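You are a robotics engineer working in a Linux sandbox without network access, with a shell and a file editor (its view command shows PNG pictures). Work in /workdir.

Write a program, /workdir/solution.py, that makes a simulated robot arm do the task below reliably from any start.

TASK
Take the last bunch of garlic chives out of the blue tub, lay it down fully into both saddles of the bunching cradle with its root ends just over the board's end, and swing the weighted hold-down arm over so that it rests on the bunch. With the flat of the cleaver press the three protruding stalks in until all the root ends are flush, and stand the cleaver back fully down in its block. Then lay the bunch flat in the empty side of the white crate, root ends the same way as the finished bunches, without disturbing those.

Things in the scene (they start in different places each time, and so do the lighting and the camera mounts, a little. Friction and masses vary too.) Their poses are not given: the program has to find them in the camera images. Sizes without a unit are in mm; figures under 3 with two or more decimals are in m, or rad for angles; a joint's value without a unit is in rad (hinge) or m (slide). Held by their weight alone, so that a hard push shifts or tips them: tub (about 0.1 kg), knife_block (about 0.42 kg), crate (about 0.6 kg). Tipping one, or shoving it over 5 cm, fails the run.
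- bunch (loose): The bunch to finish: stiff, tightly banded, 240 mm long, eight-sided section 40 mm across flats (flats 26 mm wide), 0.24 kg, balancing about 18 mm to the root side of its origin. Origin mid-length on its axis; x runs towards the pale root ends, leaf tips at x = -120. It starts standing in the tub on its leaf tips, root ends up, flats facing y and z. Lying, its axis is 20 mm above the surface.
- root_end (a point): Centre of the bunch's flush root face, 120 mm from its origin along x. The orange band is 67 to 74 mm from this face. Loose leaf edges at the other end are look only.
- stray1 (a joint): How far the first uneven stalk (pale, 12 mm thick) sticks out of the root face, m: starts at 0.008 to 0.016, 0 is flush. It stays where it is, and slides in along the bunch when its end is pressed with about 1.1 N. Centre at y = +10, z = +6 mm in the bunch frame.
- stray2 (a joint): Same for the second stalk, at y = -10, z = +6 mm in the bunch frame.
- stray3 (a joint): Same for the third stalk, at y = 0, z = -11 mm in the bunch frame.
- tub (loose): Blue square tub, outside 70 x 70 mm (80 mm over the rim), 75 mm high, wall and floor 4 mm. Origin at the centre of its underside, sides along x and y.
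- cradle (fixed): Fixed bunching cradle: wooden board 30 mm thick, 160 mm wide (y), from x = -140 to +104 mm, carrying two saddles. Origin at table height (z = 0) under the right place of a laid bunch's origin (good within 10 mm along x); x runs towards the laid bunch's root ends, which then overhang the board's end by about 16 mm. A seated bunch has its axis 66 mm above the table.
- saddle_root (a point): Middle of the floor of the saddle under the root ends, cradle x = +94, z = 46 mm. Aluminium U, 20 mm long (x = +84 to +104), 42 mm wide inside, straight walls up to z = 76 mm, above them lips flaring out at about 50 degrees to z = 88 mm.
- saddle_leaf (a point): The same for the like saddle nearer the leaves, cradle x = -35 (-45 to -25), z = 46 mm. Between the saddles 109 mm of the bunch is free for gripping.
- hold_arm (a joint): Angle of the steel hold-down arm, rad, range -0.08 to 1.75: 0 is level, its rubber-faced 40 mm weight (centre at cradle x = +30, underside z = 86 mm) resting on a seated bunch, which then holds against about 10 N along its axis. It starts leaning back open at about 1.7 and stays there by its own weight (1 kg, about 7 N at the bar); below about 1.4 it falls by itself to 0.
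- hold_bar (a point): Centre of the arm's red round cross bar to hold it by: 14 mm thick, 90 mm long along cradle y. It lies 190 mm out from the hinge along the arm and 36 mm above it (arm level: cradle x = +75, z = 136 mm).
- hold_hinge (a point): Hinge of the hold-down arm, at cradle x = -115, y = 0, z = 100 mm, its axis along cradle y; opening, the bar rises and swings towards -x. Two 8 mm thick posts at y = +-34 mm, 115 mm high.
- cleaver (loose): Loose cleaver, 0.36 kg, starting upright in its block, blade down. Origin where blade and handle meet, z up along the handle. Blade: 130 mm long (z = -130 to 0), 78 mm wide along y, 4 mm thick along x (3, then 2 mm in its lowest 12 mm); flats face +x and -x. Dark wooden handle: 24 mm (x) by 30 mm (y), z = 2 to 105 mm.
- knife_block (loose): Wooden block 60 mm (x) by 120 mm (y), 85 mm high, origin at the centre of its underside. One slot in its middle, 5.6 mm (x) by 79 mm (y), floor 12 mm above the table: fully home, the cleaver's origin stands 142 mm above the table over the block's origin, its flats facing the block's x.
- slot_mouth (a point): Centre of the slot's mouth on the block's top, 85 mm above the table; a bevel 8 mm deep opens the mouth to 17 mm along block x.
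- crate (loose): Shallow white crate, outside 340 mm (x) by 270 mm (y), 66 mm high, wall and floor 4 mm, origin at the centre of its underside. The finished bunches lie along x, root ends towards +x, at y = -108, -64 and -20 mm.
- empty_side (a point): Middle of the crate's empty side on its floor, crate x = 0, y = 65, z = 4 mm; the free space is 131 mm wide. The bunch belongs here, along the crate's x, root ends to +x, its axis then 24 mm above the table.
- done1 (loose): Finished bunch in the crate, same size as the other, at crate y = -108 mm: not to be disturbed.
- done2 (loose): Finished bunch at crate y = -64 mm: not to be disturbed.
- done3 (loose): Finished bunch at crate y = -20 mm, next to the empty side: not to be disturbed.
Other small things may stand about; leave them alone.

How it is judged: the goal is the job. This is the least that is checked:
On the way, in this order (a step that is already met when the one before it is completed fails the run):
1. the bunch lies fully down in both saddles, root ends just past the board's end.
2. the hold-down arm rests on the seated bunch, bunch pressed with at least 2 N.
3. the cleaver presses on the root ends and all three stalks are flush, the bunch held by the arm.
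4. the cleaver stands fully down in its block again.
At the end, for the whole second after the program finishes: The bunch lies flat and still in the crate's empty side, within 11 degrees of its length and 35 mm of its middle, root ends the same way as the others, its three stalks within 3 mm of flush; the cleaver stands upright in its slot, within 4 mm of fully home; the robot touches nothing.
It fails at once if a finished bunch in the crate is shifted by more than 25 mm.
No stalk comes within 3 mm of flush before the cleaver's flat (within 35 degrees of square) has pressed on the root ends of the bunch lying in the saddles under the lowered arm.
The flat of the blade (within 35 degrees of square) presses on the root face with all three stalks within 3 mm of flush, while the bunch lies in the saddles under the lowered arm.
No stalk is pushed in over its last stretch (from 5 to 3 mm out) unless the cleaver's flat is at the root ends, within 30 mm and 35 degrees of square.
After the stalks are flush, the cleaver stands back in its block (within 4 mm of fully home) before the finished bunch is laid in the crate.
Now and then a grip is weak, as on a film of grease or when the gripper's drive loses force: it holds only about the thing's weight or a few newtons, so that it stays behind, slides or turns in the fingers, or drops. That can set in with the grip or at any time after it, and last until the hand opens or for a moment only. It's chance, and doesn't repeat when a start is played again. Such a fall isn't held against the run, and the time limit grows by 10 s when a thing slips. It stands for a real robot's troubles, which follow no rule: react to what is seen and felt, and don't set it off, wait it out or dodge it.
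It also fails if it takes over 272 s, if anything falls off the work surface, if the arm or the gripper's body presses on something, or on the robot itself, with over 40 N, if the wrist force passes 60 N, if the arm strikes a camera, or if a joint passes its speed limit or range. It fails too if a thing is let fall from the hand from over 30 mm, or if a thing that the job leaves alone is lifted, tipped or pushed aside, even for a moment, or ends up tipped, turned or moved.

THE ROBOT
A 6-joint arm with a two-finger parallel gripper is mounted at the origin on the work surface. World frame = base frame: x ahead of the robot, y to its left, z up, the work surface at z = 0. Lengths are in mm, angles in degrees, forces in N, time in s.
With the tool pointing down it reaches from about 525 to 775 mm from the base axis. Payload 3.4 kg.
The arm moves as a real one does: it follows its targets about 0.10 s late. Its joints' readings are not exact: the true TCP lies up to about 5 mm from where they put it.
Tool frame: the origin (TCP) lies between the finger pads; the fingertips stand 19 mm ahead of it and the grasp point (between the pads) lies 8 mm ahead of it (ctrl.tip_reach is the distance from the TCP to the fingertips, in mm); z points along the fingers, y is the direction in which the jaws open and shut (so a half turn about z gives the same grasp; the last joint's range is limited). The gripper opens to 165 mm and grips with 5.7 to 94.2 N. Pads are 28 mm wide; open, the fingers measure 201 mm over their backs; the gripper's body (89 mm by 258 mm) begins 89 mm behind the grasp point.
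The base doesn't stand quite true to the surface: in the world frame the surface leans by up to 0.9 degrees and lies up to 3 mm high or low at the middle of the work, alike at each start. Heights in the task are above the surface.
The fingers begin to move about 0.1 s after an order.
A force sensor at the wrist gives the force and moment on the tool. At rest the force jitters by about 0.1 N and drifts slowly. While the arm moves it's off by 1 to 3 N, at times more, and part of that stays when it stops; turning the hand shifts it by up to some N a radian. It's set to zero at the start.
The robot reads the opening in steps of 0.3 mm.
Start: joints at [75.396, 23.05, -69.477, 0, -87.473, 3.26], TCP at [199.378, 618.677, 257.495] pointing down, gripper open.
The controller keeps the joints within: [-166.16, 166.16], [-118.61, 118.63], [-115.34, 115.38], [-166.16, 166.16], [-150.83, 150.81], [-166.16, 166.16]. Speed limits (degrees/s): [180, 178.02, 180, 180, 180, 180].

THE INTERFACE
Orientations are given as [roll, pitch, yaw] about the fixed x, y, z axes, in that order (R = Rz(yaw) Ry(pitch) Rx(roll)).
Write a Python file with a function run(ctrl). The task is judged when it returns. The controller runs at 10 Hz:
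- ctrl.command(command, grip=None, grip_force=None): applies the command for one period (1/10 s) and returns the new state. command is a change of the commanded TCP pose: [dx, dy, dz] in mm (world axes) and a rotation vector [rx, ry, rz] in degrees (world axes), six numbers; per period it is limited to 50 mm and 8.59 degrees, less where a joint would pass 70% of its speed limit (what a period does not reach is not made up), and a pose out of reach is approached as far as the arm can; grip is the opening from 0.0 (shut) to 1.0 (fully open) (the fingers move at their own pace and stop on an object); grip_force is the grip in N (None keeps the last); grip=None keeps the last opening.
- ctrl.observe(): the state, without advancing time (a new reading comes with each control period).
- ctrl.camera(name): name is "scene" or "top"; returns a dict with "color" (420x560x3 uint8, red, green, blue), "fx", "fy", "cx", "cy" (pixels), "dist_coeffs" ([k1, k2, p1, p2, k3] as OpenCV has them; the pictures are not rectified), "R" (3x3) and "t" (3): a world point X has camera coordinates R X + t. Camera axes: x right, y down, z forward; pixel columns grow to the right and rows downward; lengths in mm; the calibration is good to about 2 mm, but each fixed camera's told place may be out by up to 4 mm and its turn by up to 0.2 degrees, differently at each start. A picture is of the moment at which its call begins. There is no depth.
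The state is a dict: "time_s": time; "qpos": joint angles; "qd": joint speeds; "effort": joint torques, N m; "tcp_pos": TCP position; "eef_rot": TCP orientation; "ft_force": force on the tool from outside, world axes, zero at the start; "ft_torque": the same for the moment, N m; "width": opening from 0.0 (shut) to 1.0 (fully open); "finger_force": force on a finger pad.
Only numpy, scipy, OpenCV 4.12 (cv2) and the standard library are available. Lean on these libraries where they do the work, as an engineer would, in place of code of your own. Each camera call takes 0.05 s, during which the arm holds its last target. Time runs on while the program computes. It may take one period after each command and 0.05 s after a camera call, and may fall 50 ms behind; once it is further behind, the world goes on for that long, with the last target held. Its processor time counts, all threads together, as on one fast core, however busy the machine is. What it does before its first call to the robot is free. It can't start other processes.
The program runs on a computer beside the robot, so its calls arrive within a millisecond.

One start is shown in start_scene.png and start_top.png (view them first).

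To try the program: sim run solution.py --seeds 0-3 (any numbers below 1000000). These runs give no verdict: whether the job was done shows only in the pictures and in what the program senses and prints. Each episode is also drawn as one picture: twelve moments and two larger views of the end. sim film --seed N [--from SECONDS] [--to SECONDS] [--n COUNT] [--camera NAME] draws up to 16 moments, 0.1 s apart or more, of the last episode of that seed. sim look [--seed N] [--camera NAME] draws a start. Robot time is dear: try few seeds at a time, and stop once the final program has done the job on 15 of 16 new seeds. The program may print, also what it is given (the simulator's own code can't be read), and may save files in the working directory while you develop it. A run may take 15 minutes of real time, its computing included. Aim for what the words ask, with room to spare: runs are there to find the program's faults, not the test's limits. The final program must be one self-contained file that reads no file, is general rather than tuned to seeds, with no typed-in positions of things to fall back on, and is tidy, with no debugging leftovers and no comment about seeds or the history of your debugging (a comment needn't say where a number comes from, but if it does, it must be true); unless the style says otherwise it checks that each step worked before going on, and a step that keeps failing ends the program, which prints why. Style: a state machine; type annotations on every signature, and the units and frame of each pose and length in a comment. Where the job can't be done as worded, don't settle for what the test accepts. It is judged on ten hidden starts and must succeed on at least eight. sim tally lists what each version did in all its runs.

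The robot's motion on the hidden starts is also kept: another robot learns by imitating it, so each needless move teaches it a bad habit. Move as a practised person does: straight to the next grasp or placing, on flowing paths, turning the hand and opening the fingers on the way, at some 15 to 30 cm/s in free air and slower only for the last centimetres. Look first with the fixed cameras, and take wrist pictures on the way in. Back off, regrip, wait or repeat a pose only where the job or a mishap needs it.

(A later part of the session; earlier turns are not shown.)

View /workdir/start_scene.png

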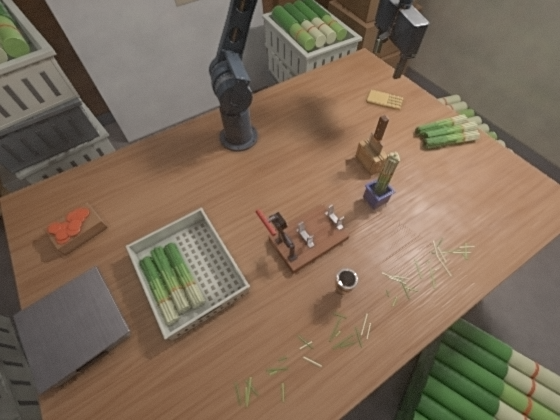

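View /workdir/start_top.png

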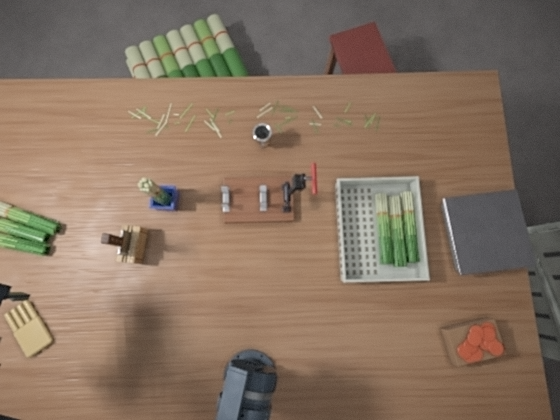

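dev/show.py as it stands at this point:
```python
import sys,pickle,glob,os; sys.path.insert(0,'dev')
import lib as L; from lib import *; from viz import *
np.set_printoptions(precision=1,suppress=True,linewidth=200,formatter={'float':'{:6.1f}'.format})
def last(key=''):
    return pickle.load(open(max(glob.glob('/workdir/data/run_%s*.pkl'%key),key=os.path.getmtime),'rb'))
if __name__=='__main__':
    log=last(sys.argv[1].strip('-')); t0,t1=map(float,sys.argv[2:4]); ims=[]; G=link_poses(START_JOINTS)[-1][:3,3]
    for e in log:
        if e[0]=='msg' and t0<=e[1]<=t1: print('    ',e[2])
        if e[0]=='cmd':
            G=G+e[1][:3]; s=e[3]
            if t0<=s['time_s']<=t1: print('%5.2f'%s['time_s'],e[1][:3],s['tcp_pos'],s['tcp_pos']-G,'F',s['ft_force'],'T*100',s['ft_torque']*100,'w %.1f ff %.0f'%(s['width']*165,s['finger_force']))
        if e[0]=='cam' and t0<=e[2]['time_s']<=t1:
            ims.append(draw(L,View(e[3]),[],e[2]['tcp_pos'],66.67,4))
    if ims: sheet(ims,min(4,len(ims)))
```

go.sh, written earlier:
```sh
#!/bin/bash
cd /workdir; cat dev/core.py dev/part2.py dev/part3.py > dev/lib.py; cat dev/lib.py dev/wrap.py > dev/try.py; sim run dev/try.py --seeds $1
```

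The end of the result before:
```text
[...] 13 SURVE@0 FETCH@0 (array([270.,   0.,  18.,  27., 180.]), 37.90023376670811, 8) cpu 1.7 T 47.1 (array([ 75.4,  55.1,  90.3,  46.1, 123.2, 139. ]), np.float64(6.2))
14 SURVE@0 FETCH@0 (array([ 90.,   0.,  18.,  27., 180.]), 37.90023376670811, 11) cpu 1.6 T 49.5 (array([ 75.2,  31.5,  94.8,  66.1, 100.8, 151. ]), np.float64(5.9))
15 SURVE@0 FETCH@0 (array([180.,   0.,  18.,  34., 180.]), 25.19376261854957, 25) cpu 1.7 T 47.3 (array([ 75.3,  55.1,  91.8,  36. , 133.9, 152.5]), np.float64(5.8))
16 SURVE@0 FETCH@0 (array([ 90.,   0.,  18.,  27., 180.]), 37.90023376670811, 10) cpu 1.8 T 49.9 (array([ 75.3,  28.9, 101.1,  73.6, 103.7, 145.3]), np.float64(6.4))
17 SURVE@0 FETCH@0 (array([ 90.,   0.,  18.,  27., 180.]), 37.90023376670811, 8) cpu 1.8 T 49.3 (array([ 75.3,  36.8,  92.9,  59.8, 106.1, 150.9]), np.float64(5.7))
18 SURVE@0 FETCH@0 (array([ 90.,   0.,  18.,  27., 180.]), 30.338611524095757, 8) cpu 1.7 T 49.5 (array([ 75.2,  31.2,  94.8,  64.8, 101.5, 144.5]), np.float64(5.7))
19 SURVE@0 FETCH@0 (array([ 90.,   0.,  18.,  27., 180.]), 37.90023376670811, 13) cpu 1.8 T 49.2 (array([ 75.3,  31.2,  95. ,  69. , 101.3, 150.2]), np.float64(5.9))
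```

```bash
cd /workdir; cat > dev/brief.sh <<'E'
grep -v -e '== ' -e 'drawn' -e swung -e 'bar off' | sed 's/^ *//' | tr '\n' '|' | sed 's/|seed/\n\nseed/g; s/peaks ([^)]*)//g'; echo
E
chmod +x dev/brief.sh; for s in 3 5-6 8-11; do dev/go.sh $s; done | dev/brief.sh
```

```text
seed 3: ran (51.7 s, 1.9 s of it while the program computed)|: {'wrist_N': 27.86, 'joint_speed': 0.32}|printed:|0.0 choice [270.   0.  18.  27. 180.] 37.9 7|5.7 close 39.8 45.0 [ 0.5 -0.3  1.3]|12.2 seat False [24.1 -0.   3.5] [-0. -0.  0.]|13.0 slid True [ 1.8 -0.3 65.9] [4.1 1.6 4.7]|16.4 close 89.8 35.0 [-0.6  0.9  3.4]|19.6 lowered True [ 2.7 -1.7  4.5]|23.6 close 23.6 79.5 [ 0.2 -0.7  0.8]|28.4 pressed True [-0.   1.3  0.1] [ 7.7  0.3 -0. ]|28.6 pressed [ 8.3 -0.1 -0.7]|31.7 entry False [-1.  -0.3 -0.1]|33.1 home True [-1.6 -1.7  7.4]|37.1 close 89.8 35.0 [ 0.3 -1.6  0.4]|43.0 close 39.8 45.0 [ 0.2 -0.   0.2]|49.0 packed True|log 75381|1 run

seed 5: ran (53.03 s, 1.93 s of it while the program computed)|: {'wrist_N': 28.14, 'joint_speed': 0.3}|printed:|0.0 choice [  0. -14.  18.  27. 180.] 37.9 32|5.9 close 42.6 44.9 [-0.8 -0.7  1.3]|12.7 seat True [24.7 -2.9  2.9] [ 0.2 -0.  -0.7]|13.3 slid True [ 3.9 -3.  68.9] [-7.4  2.5  4.5]|16.7 close 89.8 35.0 [-5.1 -2.6  2.6]|20.8 lowered True [-3.5  0.4 11.3]|24.8 close 23.6 79.9 [ 0.3 -0.1  0.5]|29.7 pressed True [-0.1  3.2  0.1] [7.6 0.9 0.7]|29.9 pressed [7.5 0.5 0.4]|33.0 entry False [-1.  -0.1  0.3]|34.4 home True [-2.6  0.6  8.2]|38.4 close 89.8 35.0 [-13.8  -1.6  13.1]|44.4 close 39.8 44.9 [ 0.2 -0.1 -1.6]|50.3 packed True|log 83227

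seed 6: ran (54.41 s, 1.71 s of it while the program computed)|: {'wrist_N': 24.39, 'joint_speed': 0.32}|printed:|0.0 choice [ 90.   0.  18.  27. 180.] 37.9 8|6.8 close 39.8 45.0 [0.3 0.  1.2]|11.7 seat False [24.6 -0.6  0.1] [ 0.2  0.2 -0.7]|13.1 slid True [ 0.6 -1.  64.9] [-9.4  0.6  5.5]|16.6 close 89.8 35.0 [-5.  -2.5  1.5]|20.7 lowered True [ 2.3  0.2 10.1]|25.0 close 23.6 79.7 [ 0.3 -0.6  0.3]|30.3 pressed True [-0.2 -0.2  0.2] [ 7.3  0.6 -0.2]|30.5 pressed [ 7.1  0.3 -0.3]|34.2 entry False [0.6 0.2 0.1]|35.6 home True [-0.8 -1.7  8.2]|39.8 close 89.5 35.0 [0.1 2.2 2. ]|45.7 close 39.8 44.7 [0.2 0.2 1.8]|51.7 packed True|log 100120|2 run

seed 8: ran (7.22 s, 1.93 s of it while the program computed)|: {'wrist_N': 1.02, 'joint_speed': 0.22}|printed:|0.0 choice [  0. -14.  18.  27. 180.] 37.9 27|5.9 close 43.7 44.8 [0.3 0.  0.1]|Stopped in FETCH_BUNCH: gripped 44 mm instead of 40 mm|log 114053

seed 9: ran (53.56 s, 1.86 s of it while the program computed)|: {'wrist_N': 23.73, 'joint_speed': 0.36}|printed:|0.0 choice [ 90.   0.  18.  27. 180.] 37.9 8|7.2 close 39.8 44.8 [-0.1 -0.2  0.6]|12.1 seat False [24.6 -0.   3.5] [ 0.  -0.   0.1]|13.4 slid True [-0.1 -0.7 66. ] [-2.   0.9  4.3]|16.9 close 89.5 35.0 [ 4.8  0.7 -6.3]|20.0 lowered True [-7.9 -2.6  2.7]|24.3 close 23.6 79.9 [-0.1  0.2 -1.2]|29.5 pressed True [-0.2 -1.5  0.2] [ 8.5  0.3 -0.6]|29.7 pressed [ 8.5  0.8 -0.2]|33.5 entry False [-0.  -0.2  0.3]|34.8 home True [ 0.5 -2.1  5.8]|39.0 close 89.8 35.0 [-15.3  -0.1  15.8]|44.9 close 39.8 45.0 [ 0.3  0.2 -0. ]|50.9 packed True|log 71759

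seed 10: ran (33.89 s, 1.89 s of it while the program computed)|: {'wrist_N': 25.74, 'joint_speed': 0.29}|printed:|0.0 choice [180.   0.   3.  34. 180.] 25.2 40|6.2 close 39.8 45.0 [ 1.3 -0.8  3.3]|12.0 seat False [23.  -2.6  2.1] [ 0.1  0.2 -0.6]|13.3 slid True [-0.1 -2.8 65.7] [-8.2  2.1  3.8]|16.8 close 89.8 35.0 [-8.4  1.4  2.3]|20.9 lowered True [-7.4  0.9 12.1]|25.1 close 23.9 78.6 [-1.3 -0.2  8.4]|29.9 pressed True [-0.3 -0.2  0.1] [ 7.3  0.2 -0.4]|30.1 pressed [ 7.4 -0.1 -0.6]|32.6 entry True [-3.6 -0.9 17.8]|Stopped in SHEATHE_CLEAVER: slot missed|log 110079

seed 11: ran (53.73 s, 1.93 s of it while the program computed)|: {'wrist_N': 27.54, 'joint_speed': 0.34}|printed:|0.0 choice [270.   0.  18.  27. 180.] 37.9 8|5.8 close 39.8 45.0 [ 0.1 -0.6  1.4]|12.3 seat False [23.9  0.4  2.6] [ 0.1  0.  -0.4]|13.7 slid True [ 0.3 -1.3 64.3] [-11.8   7.6  19.8]|17.2 close 89.8 35.0 [-13.3  -0.2  11.9]|21.3 lowered True [ 1.5 -0.   8.4]|25.5 close 23.6 79.5 [-0.5 -0.7  0.9]|30.3 pressed True [-0.   1.3  0. ] [ 8.2  1.1 -1.2]|30.5 pressed [ 7.7  0.7 -1.2]|33.6 entry False [-0.9 -0.1  1.1]|35.0 home True [-1.3 -0.8  8.3]|39.2 close 89.8 35.0 [-13.6  -0.6  14.1]|45.2 close 39.8 44.8 [-0.2 -0.3  0.3]|51.0 packed True|log 64903|4 run|
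```

```bash
cd /workdir; python3 dev/show.py 83227 5.4 13 | grep -v '^ *[a-z=]' | awk '{printf "%s:%s ",$1,$(NF-2)}'; echo; python3 dev/show.py 114053 5.4 13 | cut -c1-150;  python3 dev/show.py 110079 24.6 26.8 | cut -c1-150; python3 dev/show.py 110079 31.6 33 | cut -c1-150; python3 dev/show.py 64903 11.5 21.8 | cut -c1-150 | awk '$1<14||$1>16.5'
```

```text
5.46:79.9 5.56:79.9 5.66:63.7 5.76:42.8 5.86:42.6 5.96:39.8 6.06:39.8 6.16:39.8 6.26:39.8 6.36:39.8 6.46:39.8 6.66:39.8 6.76:39.8 6.86:39.8 6.96:39.8 7.06:39.8 7.16:39.8 7.26:39.8 7.36:39.8 7.46:39.8 7.56:39.8 7.66:39.8 7.76:39.8 7.86:39.8 7.96:39.8 8.06:39.8 8.16:39.8 8.26:39.8 8.36:39.8 8.46:39.8 8.56:39.8 8.66:39.8 8.76:39.8 8.86:39.8 8.96:39.8 9.06:39.8 9.16:39.8 9.26:39.8 9.36:39.8 9.46:39.8 9.56:39.8 9.66:39.8 9.76:39.8 9.86:39.8 9.96:39.8 10.06:39.8 10.16:39.8 10.26:39.8 10.36:39.8 10.46:39.8 10.56:39.8 10.66:39.8 10.76:39.8 10.96:39.8 11.06:39.8 11.16:39.8 11.26:39.8 11.36:39.8 11.46:39.8 11.56:39.8 11.66:39.8 11.76:39.8 11.86:39.8 11.96:39.8 12.06:39.8 12.16:39.8 12.26:39.8 12.36:39.8 12.46:39.8 12.56:39.8 12.66:39.8 12.76:39.8 12.86:39.8 12.96:39.8 
 5.42 [  -0.2    0.1   -3.5] [ 421.0  363.3  150.9] [   1.6   -2.0    3.1] F [   3.1    3.0    3.6] T*100 [  47.7  103.7    3.6] w 79.9 ff 0
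 5.53 [  -0.2    0.1   -2.3] [ 420.1  364.3  147.5] [   0.9   -1.0    2.0] F [   3.1    3.1    3.6] T*100 [  47.2  101.2    3.7] w 79.9 ff 0
 5.62 [   0.0    0.0    0.0] [ 419.6  365.0  145.8] [   0.4   -0.4    0.3] F [   3.2    3.5    3.7] T*100 [  47.2  101.5    3.5] w 79.9 ff 0
 5.72 [   0.0    0.0    0.0] [ 419.4  365.2  145.6] [   0.2   -0.1    0.1] F [   3.1    3.3    3.8] T*100 [  46.4   99.4    4.4] w 63.7 ff 0
 5.83 [   0.0    0.0    0.0] [ 419.3  365.4  145.6] [   0.1    0.0    0.1] F [   3.0    2.7    4.2] T*100 [  41.8   92.6   -3.5] w 43.7 ff 45
 5.92 [   0.0    0.1    0.0] [ 419.3  365.4  145.6] [   0.0   -0.0    0.1] F [   3.4    3.1    3.7] T*100 [  44.9  101.0    2.1] w 43.7 ff 45
     close 43.7 44.8 [0.3 0.  0.1]
24.69 [  -0.1   -0.0   -2.2] [ 637.3  286.3  195.7] [   0.2   -0.1    3.4] F [   2.0    1.7    0.3] T*100 [  -4.2    3.4    1.5] w 60.1 ff 0
24.79 [   0.0    0.0    0.0] [ 637.4  286.4  194.3] [   0.2   -0.0    1.9] F [   1.9    1.7    0.1] T*100 [  -4.7    4.5    0.9] w 60.1 ff 0
24.89 [   0.0    0.0    0.0] [ 637.4  286.4  194.1] [   0.3   -0.1    1.7] F [   1.7    1.8    0.1] T*100 [  -4.2    3.7    0.8] w 43.7 ff 0
24.99 [   0.0    0.0    0.0] [ 637.5  286.5  194.1] [   0.3    0.1    1.7] F [  -0.2    2.5    0.8] T*100 [ -14.9   30.3    2.7] w 23.9 ff 79
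25.09 [  -0.0    0.0   -0.0] [ 637.5  286.5  194.0] [   0.4    0.1    1.6] F [   0.7    1.6    8.7] T*100 [ -22.4   23.3    2.1] w 23.9 ff 79
     close 23.9 78.6 [-1.3 -0.2  8.4]
25.19 [   0.0    0.0    0.0] [ 637.6  286.5  194.0] [   0.4    0.0    1.7] F [   0.6    1.4    9.9] T*100 [ -20.8   26.0    2.1] w 23.9 ff 79
25.29 [  -0.0    0.0    3.1] [ 637.5  286.5  194.0] [   0.4    0.0   -1.5] F [   0.5    1.5   10.1] T*100 [ -19.9   26.7    2.1] w 23.9 ff 79
25.39 [  -0.1    0.0    6.0] [ 637.6  286.5  194.0] [   0.5    0.0   -7.5] F [   0.5    1.2    5.2] T*100 [ -28.6   36.5    1.6] w 23.9 ff 79
25.49 [  -0.1    0.0    6.7] [ 636.7  286.1  196.0] [  -0.3   -0.4  -12.3] F [   2.7    2.0   -3.9] T*100 [  11.9  -30.4    2.4] w 23.9 ff 79
25.59 [  -0.1    0.0    6.7] [ 636.1  285.7  202.4] [  -0.9   -0.8  -12.5] F [   2.4    1.8   -3.8] T*100 [   4.0  -19.3    3.2] w 23.9 ff 79
25.69 [  -0.1    0.0    6.7] [ 636.4  285.9  209.6] [  -0.5   -0.6  -12.0] F [   1.2    1.8   -3.5] T*100 [  -0.6    2.1    2.2] w 23.9 ff 79
25.79 [  -0.1    0.0    6.7] [ 636.6  286.0  216.1] [  -0.2   -0.6  -12.2] F [   2.0    1.6   -3.1] T*100 [  -1.5    0.7    2.1] w 23.9 ff 79
25.89 [  -0.1    0.0    6.7] [ 636.7  286.0  223.8] [  -0.1   -0.6  -11.2] F [   2.3    1.1   -3.4] T*100 [  -3.2    2.8    2.0] w 23.9 ff 79
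25.99 [  -0.1    0.0    6.7] [ 636.6  286.0  232.5] [  -0.0   -0.6   -9.1] F [   1.5    1.6   -3.8] T*100 [  -6.2   36.7    2.9] w 23.9 ff 79
26.09 [  -0.1    0.0    6.7] [ 636.7  286.0  240.7] [   0.1   -0.6   -7.7] F [   0.8    1.9   -3.6] T*100 [  -4.9   41.9    2.2] w 23.9 ff 79
26.19 [  -0.1    0.0    6.7] [ 636.7  286.1  248.1] [   0.2   -0.6   -6.9] F [   0.9    1.4   -3.4] T*100 [  -5.6   42.5    2.7] w 23.9 ff 79
26.29 [  -0.1    0.0    6.7] [ 636.7  286.1  255.2] [   0.3   -0.6   -6.5] F [   0.4    1.7   -3.4] T*100 [  -6.4   43.1    2.2] w 23.9 ff 79
26.39 [  -0.1    0.0    6.7] [ 636.7  286.1  262.0] [   0.3   -0.7   -6.4] F [   0.9    1.2   -3.8] T*100 [  -5.8   43.0    1.4] w 23.9 ff 79
     fix top [635.5 286.6 382. ] [ 1.1 -1.8] 2.5 54
     fix scene [635.5 286.6 385.4] [1.9 0.5] 3.9 88
     == PRESS_STALKS
26.59 [  -0.1    0.0    9.9] [ 637.1  286.2  270.5] [   0.8   -0.5   -7.7] F [   2.3    1.5   -5.3] T*100 [  -0.2   -0.4    2.4] w 23.9 ff 79
26.69 [  -0.2   -0.8   14.4] [ 636.0  285.7  279.4] [  -0.1   -0.3  -13.2] F [   2.3    1.1   -4.3] T*100 [  -5.5    4.8    2.3] w 23.9 ff 79
26.79 [  -0.4   -8.2   11.2] [ 635.8  285.6  293.4] [   0.1    7.8  -10.5] F [   2.8    2.1   -3.3] T*100 [  -0.5   -1.6    1.8] w 23.9 ff 79
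31.69 [   0.2    3.9   -7.3] [ 633.8  280.4  304.9] [  -2.7   -5.6    7.5] F [   1.0    2.0   -5.0] T*100 [  -3.6   27.1    1.8] w 23.6 ff 79
31.79 [   0.1    0.9   -5.4] [ 636.9  286.1  300.9] [   0.3   -0.7    8.9] F [   2.6    2.4   -3.2] T*100 [  10.3   -5.7    2.6] w 23.6 ff 79
     fix top [635.2 286.3 420.9] [ 1.1 -1.9] 2.5 54
     fix scene [635.5 287.2 418.3] [1.8 0.5] 3.9 88
31.99 [   0.1   -0.0   -5.1] [ 636.9  286.7  292.7] [   0.3   -0.1    5.8] F [   2.1    1.2   -2.8] T*100 [  -9.0    5.5    2.5] w 23.6 ff 79
32.09 [   0.1   -0.0   -5.7] [ 637.3  286.6  287.3] [   0.6   -0.2    6.1] F [   1.5    1.5   -2.9] T*100 [  -2.3    3.5    2.8] w 23.6 ff 79
32.19 [   0.1   -0.0   -5.5] [ 637.0  286.4  280.4] [   0.3   -0.4    4.6] F [   1.4    1.0   -3.7] T*100 [  -4.6    3.9    1.8] w 23.6 ff 79
32.29 [   0.0   -0.0   -3.8] [ 636.8  286.3  274.3] [   0.0   -0.5    2.3] F [   1.7    1.6   -3.8] T*100 [  -3.7    4.4    2.2] w 23.6 ff 79
32.39 [   0.0   -0.0   -3.0] [ 636.8  286.3  270.0] [  -0.0   -0.4    1.0] F [   1.6    1.7   -3.7] T*100 [  -3.4    3.5    1.6] w 23.6 ff 79
32.49 [   0.0   -0.0   -3.0] [ 636.9  286.3  266.9] [   0.1   -0.4    0.9] F [   1.7    2.1   -2.8] T*100 [  -2.8    4.9    1.6] w 23.6 ff 79
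32.59 [   0.0   -0.0   -3.0] [ 637.2  286.5  265.3] [   0.3   -0.2    2.3] F [  -1.8    0.6   14.0] T*100 [ -40.4   78.5   -2.1] w 23.6 ff 79
     entry True [-3.6 -0.9 17.8]
11.56 [   0.1   -0.0   -3.0] [ 572.3   43.7   89.2] [  -0.1    0.3    2.5] F [   3.5    5.7   -3.4] T*100 [  58.6  -72.9   16.6] w 39.8 ff 45
11.66 [   0.2   -0.0   -2.2] [ 572.3   43.8   86.3] [  -0.3    0.5    1.8] F [   4.4    5.6   -3.4] T*100 [  56.3  -88.4   21.0] w 39.8 ff 45
11.76 [   0.3   -0.0   -1.2] [ 572.3   43.9   84.0] [  -0.5    0.6    0.8] F [   4.9    5.9   -3.1] T*100 [  59.9  -89.7   20.3] w 39.8 ff 45
11.86 [   0.3   -0.0   -1.0] [ 572.3   43.4   82.8] [  -0.9    0.1    0.5] F [   3.8    6.2   -3.2] T*100 [  65.8  -80.5   18.2] w 39.8 ff 45
11.96 [   0.2   -0.0   -1.0] [ 572.2   43.2   81.5] [  -1.1   -0.1    0.2] F [   3.0    5.9   -3.3] T*100 [  63.3  -59.8   13.7] w 39.8 ff 45
12.06 [   0.1   -0.0   -1.0] [ 572.2   43.2   80.3] [  -1.2   -0.0    0.0] F [   3.3    6.0   -3.1] T*100 [  60.1  -68.2   16.9] w 39.8 ff 45
12.16 [   0.1   -0.0   -1.0] [ 572.2   43.2   79.3] [  -1.4    0.0    0.0] F [   3.0    6.1   -2.9] T*100 [  62.3  -59.6   14.1] w 39.8 ff 45
12.26 [   0.1   -0.0   -0.5] [ 572.2   43.3   78.3] [  -1.5    0.1   -0.4] F [   2.8    5.8   -3.4] T*100 [  63.6  -53.4   12.7] w 39.8 ff 45
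     seat False [23.9  0.4  2.6] [ 0.1  0.  -0.4]
12.36 [  -0.4   -2.8    0.0] [ 572.3   43.4   77.8] [  -1.0    3.0   -0.9] F [   0.9    6.2   -3.6] T*100 [  70.8  -14.4    4.8] w 39.8 ff 45
12.46 [  -0.7   -5.1    0.0] [ 572.9   42.9   77.5] [   0.4    7.6   -1.3] F [   0.7    7.7   -3.2] T*100 [  81.0  -11.3    1.2] w 39.8 ff 45
12.56 [  -0.9   -6.0    0.0] [ 572.3   37.4   75.5] [   0.6    8.0   -3.3] F [   0.3    6.3   -4.1] T*100 [  77.7  -12.0    3.3] w 39.8 ff 45
12.66 [  -0.8   -5.3    0.0] [ 570.6   30.3   74.9] [  -0.3    6.2   -3.8] F [   0.2    6.4   -4.7] T*100 [  72.7   -7.8    1.6] w 39.8 ff 45
12.76 [  -0.4   -2.7    0.0] [ 570.1   24.5   76.4] [  -0.4    3.1   -2.4] F [   0.5    6.0   -4.2] T*100 [  66.5   -8.9    2.2] w 39.8 ff 45
12.86 [  -0.3   -1.9    0.0] [ 570.2   21.3   77.7] [  -0.0    1.8   -1.0] F [   0.5    6.4   -3.8] T*100 [  70.1  -10.1    2.1] w 39.8 ff 45
12.96 [   0.0   -0.0   -1.0] [ 570.2   19.5   78.2] [  -0.0    0.1    0.5] F [   0.6    6.2   -3.8] T*100 [  67.5   -8.6    2.2] w 39.8 ff 45
13.06 [   0.0   -0.0   -1.0] [ 570.3   19.4   77.8] [   0.0   -0.1    1.1] F [   0.3    6.7   -3.9] T*100 [  72.7   -2.7   -2.8] w 39.8 ff 45
13.16 [   0.0   -0.0   -1.0] [ 570.3   19.4   77.4] [   0.0    0.0    1.7] F [  -0.6    6.6   -3.8] T*100 [  70.8   12.6  -16.3] w 39.8 ff 45
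13.26 [   0.0   -0.0   -1.0] [ 570.3   19.5   77.0] [   0.0    0.1    2.3] F [  -1.6    6.7   -3.6] T*100 [  69.8   32.1  -32.4] w 39.8 ff 45
13.36 [   0.0   -0.0   -1.0] [ 570.3   19.6   76.6] [   0.0    0.1    2.9] F [  -2.2    6.8   -3.6] T*100 [  68.2   47.2  -44.7] w 39.8 ff 45
13.46 [   0.0   -0.0   -1.0] [ 570.4   19.6   76.2] [   0.1    0.2    3.5] F [  -3.6    6.8   -3.3] T*100 [  66.4   73.0  -65.3] w 39.8 ff 45
13.56 [   0.0   -0.0   -1.0] [ 570.4   19.7   75.6] [   0.2    0.3    3.8] F [  -4.4    6.7   -2.7] T*100 [  68.3   87.2  -75.4] w 39.8 ff 45
13.66 [   0.0   -0.0   -1.0] [ 570.5   19.7   74.1] [   0.2    0.3    3.3] F [ -11.4   13.7   15.1] T*100 [  57.6  228.5 -165.1] w 39.8 ff 45
     slid True [ 0.3 -1.3 64.3] [-11.8   7.6  19.8]
13.76 [   0.0    0.0    0.0] [ 570.5   19.7   74.1] [   0.2    0.3    3.3] F [ -13.9   16.3   21.2] T*100 [  45.6  282.4 -184.2] w 39.8 ff 45
13.86 [   0.0    0.0    0.0] [ 572.2   19.4   73.1] [   1.9   -0.0    2.3] F [   0.9    6.8   -1.3] T*100 [  51.3   -8.6    3.7] w 56.0 ff 0
     == LOWER_ARM
13.96 [  -0.0    0.0    3.2] [ 572.0   19.3   72.5] [   1.8   -0.1   -1.4] F [   0.4    6.3   -1.8] T*100 [  48.8   -1.3    1.6] w 68.4 ff 0
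     fix top [ 537.1 -180.9  461.2] [-0.1  1.4] 2.4 17
     fix scene [ 537.  -182.7  458.9] [-2.3 -0.2] 3.0 79
16.56 [   0.1   -0.0   -5.5] [ 537.8 -183.1  297.5] [  -0.5    0.2    5.2] F [   0.4    4.2   -0.3] T*100 [  -3.3    1.8    0.6] w 120.0 ff 0
16.66 [   0.0   -0.0   -2.6] [ 537.9 -183.1  292.5] [  -0.4    0.2    2.9] F [  -0.1    4.6   -0.1] T*100 [  -3.6    1.9    0.9] w 120.0 ff 0
16.76 [   0.0   -0.0   -2.0] [ 538.1 -183.2  290.0] [  -0.2    0.1    2.3] F [  -0.1    4.6    0.0] T*100 [  -3.4    1.3    0.6] w 120.0 ff 0
16.86 [   0.0    0.0    0.0] [ 538.2 -183.2  288.6] [  -0.0    0.1    0.9] F [   0.3    4.6    0.2] T*100 [  -3.9    1.1    1.3] w 120.0 ff 0
16.96 [   0.0    0.0    0.0] [ 538.3 -183.2  288.4] [   0.0    0.1    0.7] F [   0.3    4.5    0.2] T*100 [  -2.8    1.2    1.3] w 103.8 ff 0
17.06 [   0.0    0.0    0.0] [ 537.3 -183.1  288.2] [  -1.0    0.3    0.5] F [ -13.0    4.8   13.7] T*100 [  18.2  332.9   -6.3] w 89.8 ff 35
17.16 [  -1.0    0.1   -0.0] [ 537.3 -183.1  288.2] [   0.0    0.1    0.5] F [ -13.4    4.4   11.9] T*100 [   0.3  346.3   -7.7] w 89.8 ff 35
     close 89.8 35.0 [-13.3  -0.2  11.9]
       corrected [565.6  -2.8] [2.1 1.6]
     bar offset [0.1 1.  0.5] [-0.1 -1.2  0. ]
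17.26 [   0.0    2.6    1.2] [ 537.2 -183.0  288.2] [  -0.1   -2.5   -0.7] F [   1.9    0.6    3.7] T*100 [ -73.2   68.9  -10.9] w 89.8 ff 35
17.36 [   1.1    8.0    2.7] [ 537.2 -182.6  288.4] [  -1.2  -10.1   -3.2] F [   8.0   -0.3   -1.5] T*100 [ -71.1   23.0   94.2] w 89.5 ff 35
17.46 [   2.1   13.4    3.9] [ 538.1 -176.9  290.5] [  -2.4  -17.8   -5.1] F [  -8.2   -1.2    6.2] T*100 [-131.1  307.1  154.0] w 89.8 ff 35
17.56 [   2.2   16.0    3.3] [ 539.9 -164.7  294.2] [  -2.9  -21.5   -4.7] F [  -9.3   -1.3   10.1] T*100 [-147.5  275.3   79.4] w 89.8 ff 35
17.66 [   2.2   16.3    2.0] [ 542.2 -148.9  297.7] [  -2.7  -22.0   -3.2] F [ -10.8    0.6    6.8] T*100 [ -95.9  268.2   19.9] w 89.8 ff 35
17.76 [   2.2   16.4    0.4] [ 544.6 -132.3  299.9] [  -2.4  -21.7   -1.4] F [ -11.6    2.8    7.6] T*100 [ -61.1  291.0   -3.6] w 89.8 ff 35
17.86 [   2.1   16.4   -0.9] [ 547.1 -115.6  300.7] [  -2.1  -21.4    0.3] F [ -11.3    3.3    7.2] T*100 [ -36.3  273.5   -9.5] w 89.8 ff 35
17.96 [   2.1   16.2   -2.5] [ 549.5  -98.8  300.0] [  -1.8  -20.9    2.1] F [   4.2    2.3    1.3] T*100 [ -79.1 -104.9   -5.3] w 89.8 ff 35
18.06 [   2.4   15.9   -3.9] [ 552.1  -81.3  297.6] [  -1.6  -19.2    3.6] F [   4.7    2.9    0.2] T*100 [ -60.5 -102.7  -30.2] w 89.8 ff 35
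18.16 [   2.4   15.5   -5.3] [ 554.7  -63.8  293.7] [  -1.4  -17.2    4.9] F [   8.9    0.1   -8.5] T*100 [-101.9 -156.4  -43.5] w 89.8 ff 35
18.26 [   2.5   14.9   -6.8] [ 557.1  -48.1  288.7] [  -1.5  -16.4    6.7] F [  15.2   -3.8  -21.0] T*100 [-213.5 -223.3  -19.9] w 89.5 ff 35
18.36 [   2.6   14.0   -8.4] [ 559.3  -33.6  282.7] [  -1.9  -15.9    9.2] F [  13.7   -5.7  -18.1] T*100 [-235.6 -234.6   -5.1] w 89.5 ff 35
18.46 [   2.5   13.2   -9.7] [ 561.5  -19.5  275.4] [  -2.2  -15.0   11.5] F [   8.0   -2.5  -14.0] T*100 [-181.3 -172.2   -9.5] w 89.5 ff 35
18.56 [   2.2   12.6  -10.6] [ 563.6   -5.8  266.7] [  -2.2  -14.0   13.4] F [   5.6    0.4   -7.6] T*100 [-119.7 -103.6  -14.1] w 89.8 ff 35
18.66 [   1.9   11.8  -11.4] [ 565.7    7.1  256.8] [  -2.1  -12.8   14.9] F [   3.2    2.7   -5.6] T*100 [ -75.2  -61.3  -16.4] w 89.8 ff 35
18.76 [   1.7   10.9  -12.4] [ 567.7   19.7  245.3] [  -1.8  -11.1   15.7] F [   0.9    5.7   -1.8] T*100 [  -8.4  -40.2  -24.0] w 89.8 ff 35
18.86 [   1.6    9.9  -13.2] [ 569.7   31.9  231.9] [  -1.4   -8.8   15.5] F [   1.4    9.1    0.5] T*100 [  60.4  -31.2  -34.8] w 89.8 ff 35
18.96 [   1.4    8.7  -14.0] [ 571.4   42.6  217.4] [  -1.1   -6.8   15.0] F [   0.7   10.4    0.2] T*100 [  95.8  -41.7  -30.4] w 89.8 ff 35
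19.06 [   1.2    7.4  -14.7] [ 572.9   51.6  202.7] [  -0.8   -5.2   14.9] F [   3.3    9.1   -1.9] T*100 [  68.8  -58.2  -17.5] w 89.8 ff 35
19.16 [   1.0    5.6  -13.6] [ 574.2   58.9  188.0] [  -0.5   -3.5   13.8] F [   3.9    8.9   -1.8] T*100 [  49.5  -87.2   -6.5] w 89.8 ff 35
19.26 [   0.7    3.8  -11.2] [ 575.2   64.5  174.3] [  -0.2   -1.7   11.3] F [   5.0    6.9   -3.6] T*100 [  25.1 -113.4   -3.4] w 89.8 ff 35
19.36 [   0.5    2.4   -8.7] [ 575.9   68.1  162.9] [   0.0   -0.4    8.7] F [   6.1    5.8   -4.3] T*100 [   5.4 -128.2    0.6] w 89.5 ff 35
19.46 [   0.4    1.5   -5.9] [ 576.3   70.5  154.1] [   0.1    0.4    5.8] F [   5.9    5.6   -4.8] T*100 [ -14.9 -137.5    3.1] w 89.5 ff 35
19.56 [   0.2    0.9   -3.3] [ 576.6   71.8  148.1] [   0.2    0.9    3.2] F [   6.3    3.9   -4.9] T*100 [ -39.0 -145.2    6.3] w 89.5 ff 35
     swung [-1.2 -0.4 -0.7] [ 0.3 -6.3 -5. ]
19.66 [   0.0    0.2   -1.3] [ 576.8   72.5  144.7] [   0.3    1.3    1.0] F [   6.4    3.7   -5.0] T*100 [ -48.3 -146.7   10.1] w 89.8 ff 35
19.76 [   0.0    0.2   -1.0] [ 576.8   72.7  143.6] [   0.3    1.3    1.0] F [   1.8    5.5    3.9] T*100 [  -1.3  -44.8    5.1] w 89.8 ff 35
19.86 [   0.0    0.0   -0.1] [ 576.8   72.7  143.7] [   0.3    1.3    1.1] F [   1.8    5.8    2.9] T*100 [  11.8  -21.0   -5.6] w 89.8 ff 35
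19.96 [   0.0    0.1   -0.1] [ 576.8   72.7  143.7] [   0.3    1.2    1.2] F [   1.6    6.8    2.4] T*100 [  37.2   -8.9   -9.8] w 89.8 ff 35
20.06 [   0.0    0.1   -0.1] [ 576.8   72.7  143.6] [   0.3    1.1    1.3] F [   0.4    8.7   11.8] T*100 [  75.4   19.9  -16.3] w 89.8 ff 35
20.16 [   0.0    0.4    0.4] [ 576.8   72.7  143.6] [   0.2    0.7    0.9] F [   0.4    7.7   11.4] T*100 [  54.6   30.3  -21.8] w 89.8 ff 35
20.26 [   0.0    0.3    0.3] [ 576.8   72.7  143.6] [   0.2    0.4    0.6] F [   0.8    6.7   10.7] T*100 [  35.0   36.1  -21.5] w 89.8 ff 35
20.36 [   0.0    0.2    0.3] [ 576.8   72.7  143.6] [   0.2    0.3    0.3] F [   0.9    6.0    9.9] T*100 [  19.6   40.2  -20.0] w 89.8 ff 35
20.46 [   0.0    0.1    0.2] [ 576.8   72.7  143.6] [   0.1    0.1    0.0] F [   1.2    5.6    9.3] T*100 [  10.8   42.8  -19.1] w 89.8 ff 35
20.56 [   0.0    0.1    0.2] [ 576.8   72.7  143.6] [   0.1    0.1   -0.2] F [   1.1    5.1    8.8] T*100 [   5.8   44.8  -17.7] w 89.8 ff 35
20.66 [   0.0    0.0    0.2] [ 576.8   72.7  143.6] [   0.1    0.0   -0.4] F [   1.2    5.0    8.9] T*100 [   2.1   45.4  -16.2] w 89.8 ff 35
20.76 [   0.0    0.0    0.2] [ 576.8   72.7  143.6] [   0.1    0.0   -0.5] F [   1.4    5.0    8.7] T*100 [   0.2   46.3  -16.1] w 89.8 ff 35
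20.86 [   0.0    0.0    0.2] [ 576.8   72.7  143.6] [   0.1   -0.0   -0.7] F [   1.3    5.0    8.5] T*100 [  -1.4   47.6  -15.3] w 89.8 ff 35
20.96 [   0.0    0.0    0.2] [ 576.8   72.7  143.6] [   0.1   -0.1   -0.9] F [   1.2    5.0    8.6] T*100 [  -2.6   47.1  -16.2] w 89.8 ff 35
21.06 [   0.0    0.0    0.2] [ 576.8   72.7  143.6] [   0.1   -0.1   -1.1] F [   1.4    4.7    8.5] T*100 [  -4.6   47.0  -15.5] w 89.8 ff 35
21.16 [  -0.0   -0.0    0.2] [ 576.8   72.7  143.6] [   0.1   -0.1   -1.2] F [   1.4    4.8    8.4] T*100 [  -5.0   48.5  -15.5] w 89.8 ff 35
21.26 [  -0.0    0.0    0.2] [ 576.8   72.7  143.6] [   0.1   -0.1   -1.4] F [   1.4    4.6    8.4] T*100 [  -5.3   48.7  -14.7] w 89.8 ff 35
     lowered True [ 1.5 -0.   8.4]
21.36 [   0.0    0.0    0.0] [ 576.8   72.7  143.6] [   0.1   -0.1   -1.4] F [   1.4    4.7    8.4] T*100 [  -6.0   48.3  -15.0] w 89.8 ff 35
21.46 [   0.0    0.0    0.0] [ 576.6   72.7  143.4] [  -0.1   -0.1   -1.7] F [  -0.3    4.1   -0.9] T*100 [  -6.4    8.3    1.2] w 105.7 ff 0
     == DRAW_CLEAVER
21.56 [  -0.0    0.0    3.1] [ 576.7   72.7  143.5] [   0.1   -0.1   -4.7] F [   0.3    4.3    0.5] T*100 [  -3.0    0.0    0.9] w 113.9 ff 0
21.66 [  -0.1    0.0    8.1] [ 574.3   72.2  143.8] [  -2.3   -0.6  -12.4] F [  -0.1    4.5   -0.5] T*100 [  -4.5    5.0    2.1] w 114.8 ff 0
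21.76 [  -0.1    0.1   14.0] [ 573.0   71.9  149.3] [  -3.4   -0.9  -20.9] F [   0.0    4.4   -1.2] T*100 [  -2.7    1.5    0.4] w 115.0 ff 0
```

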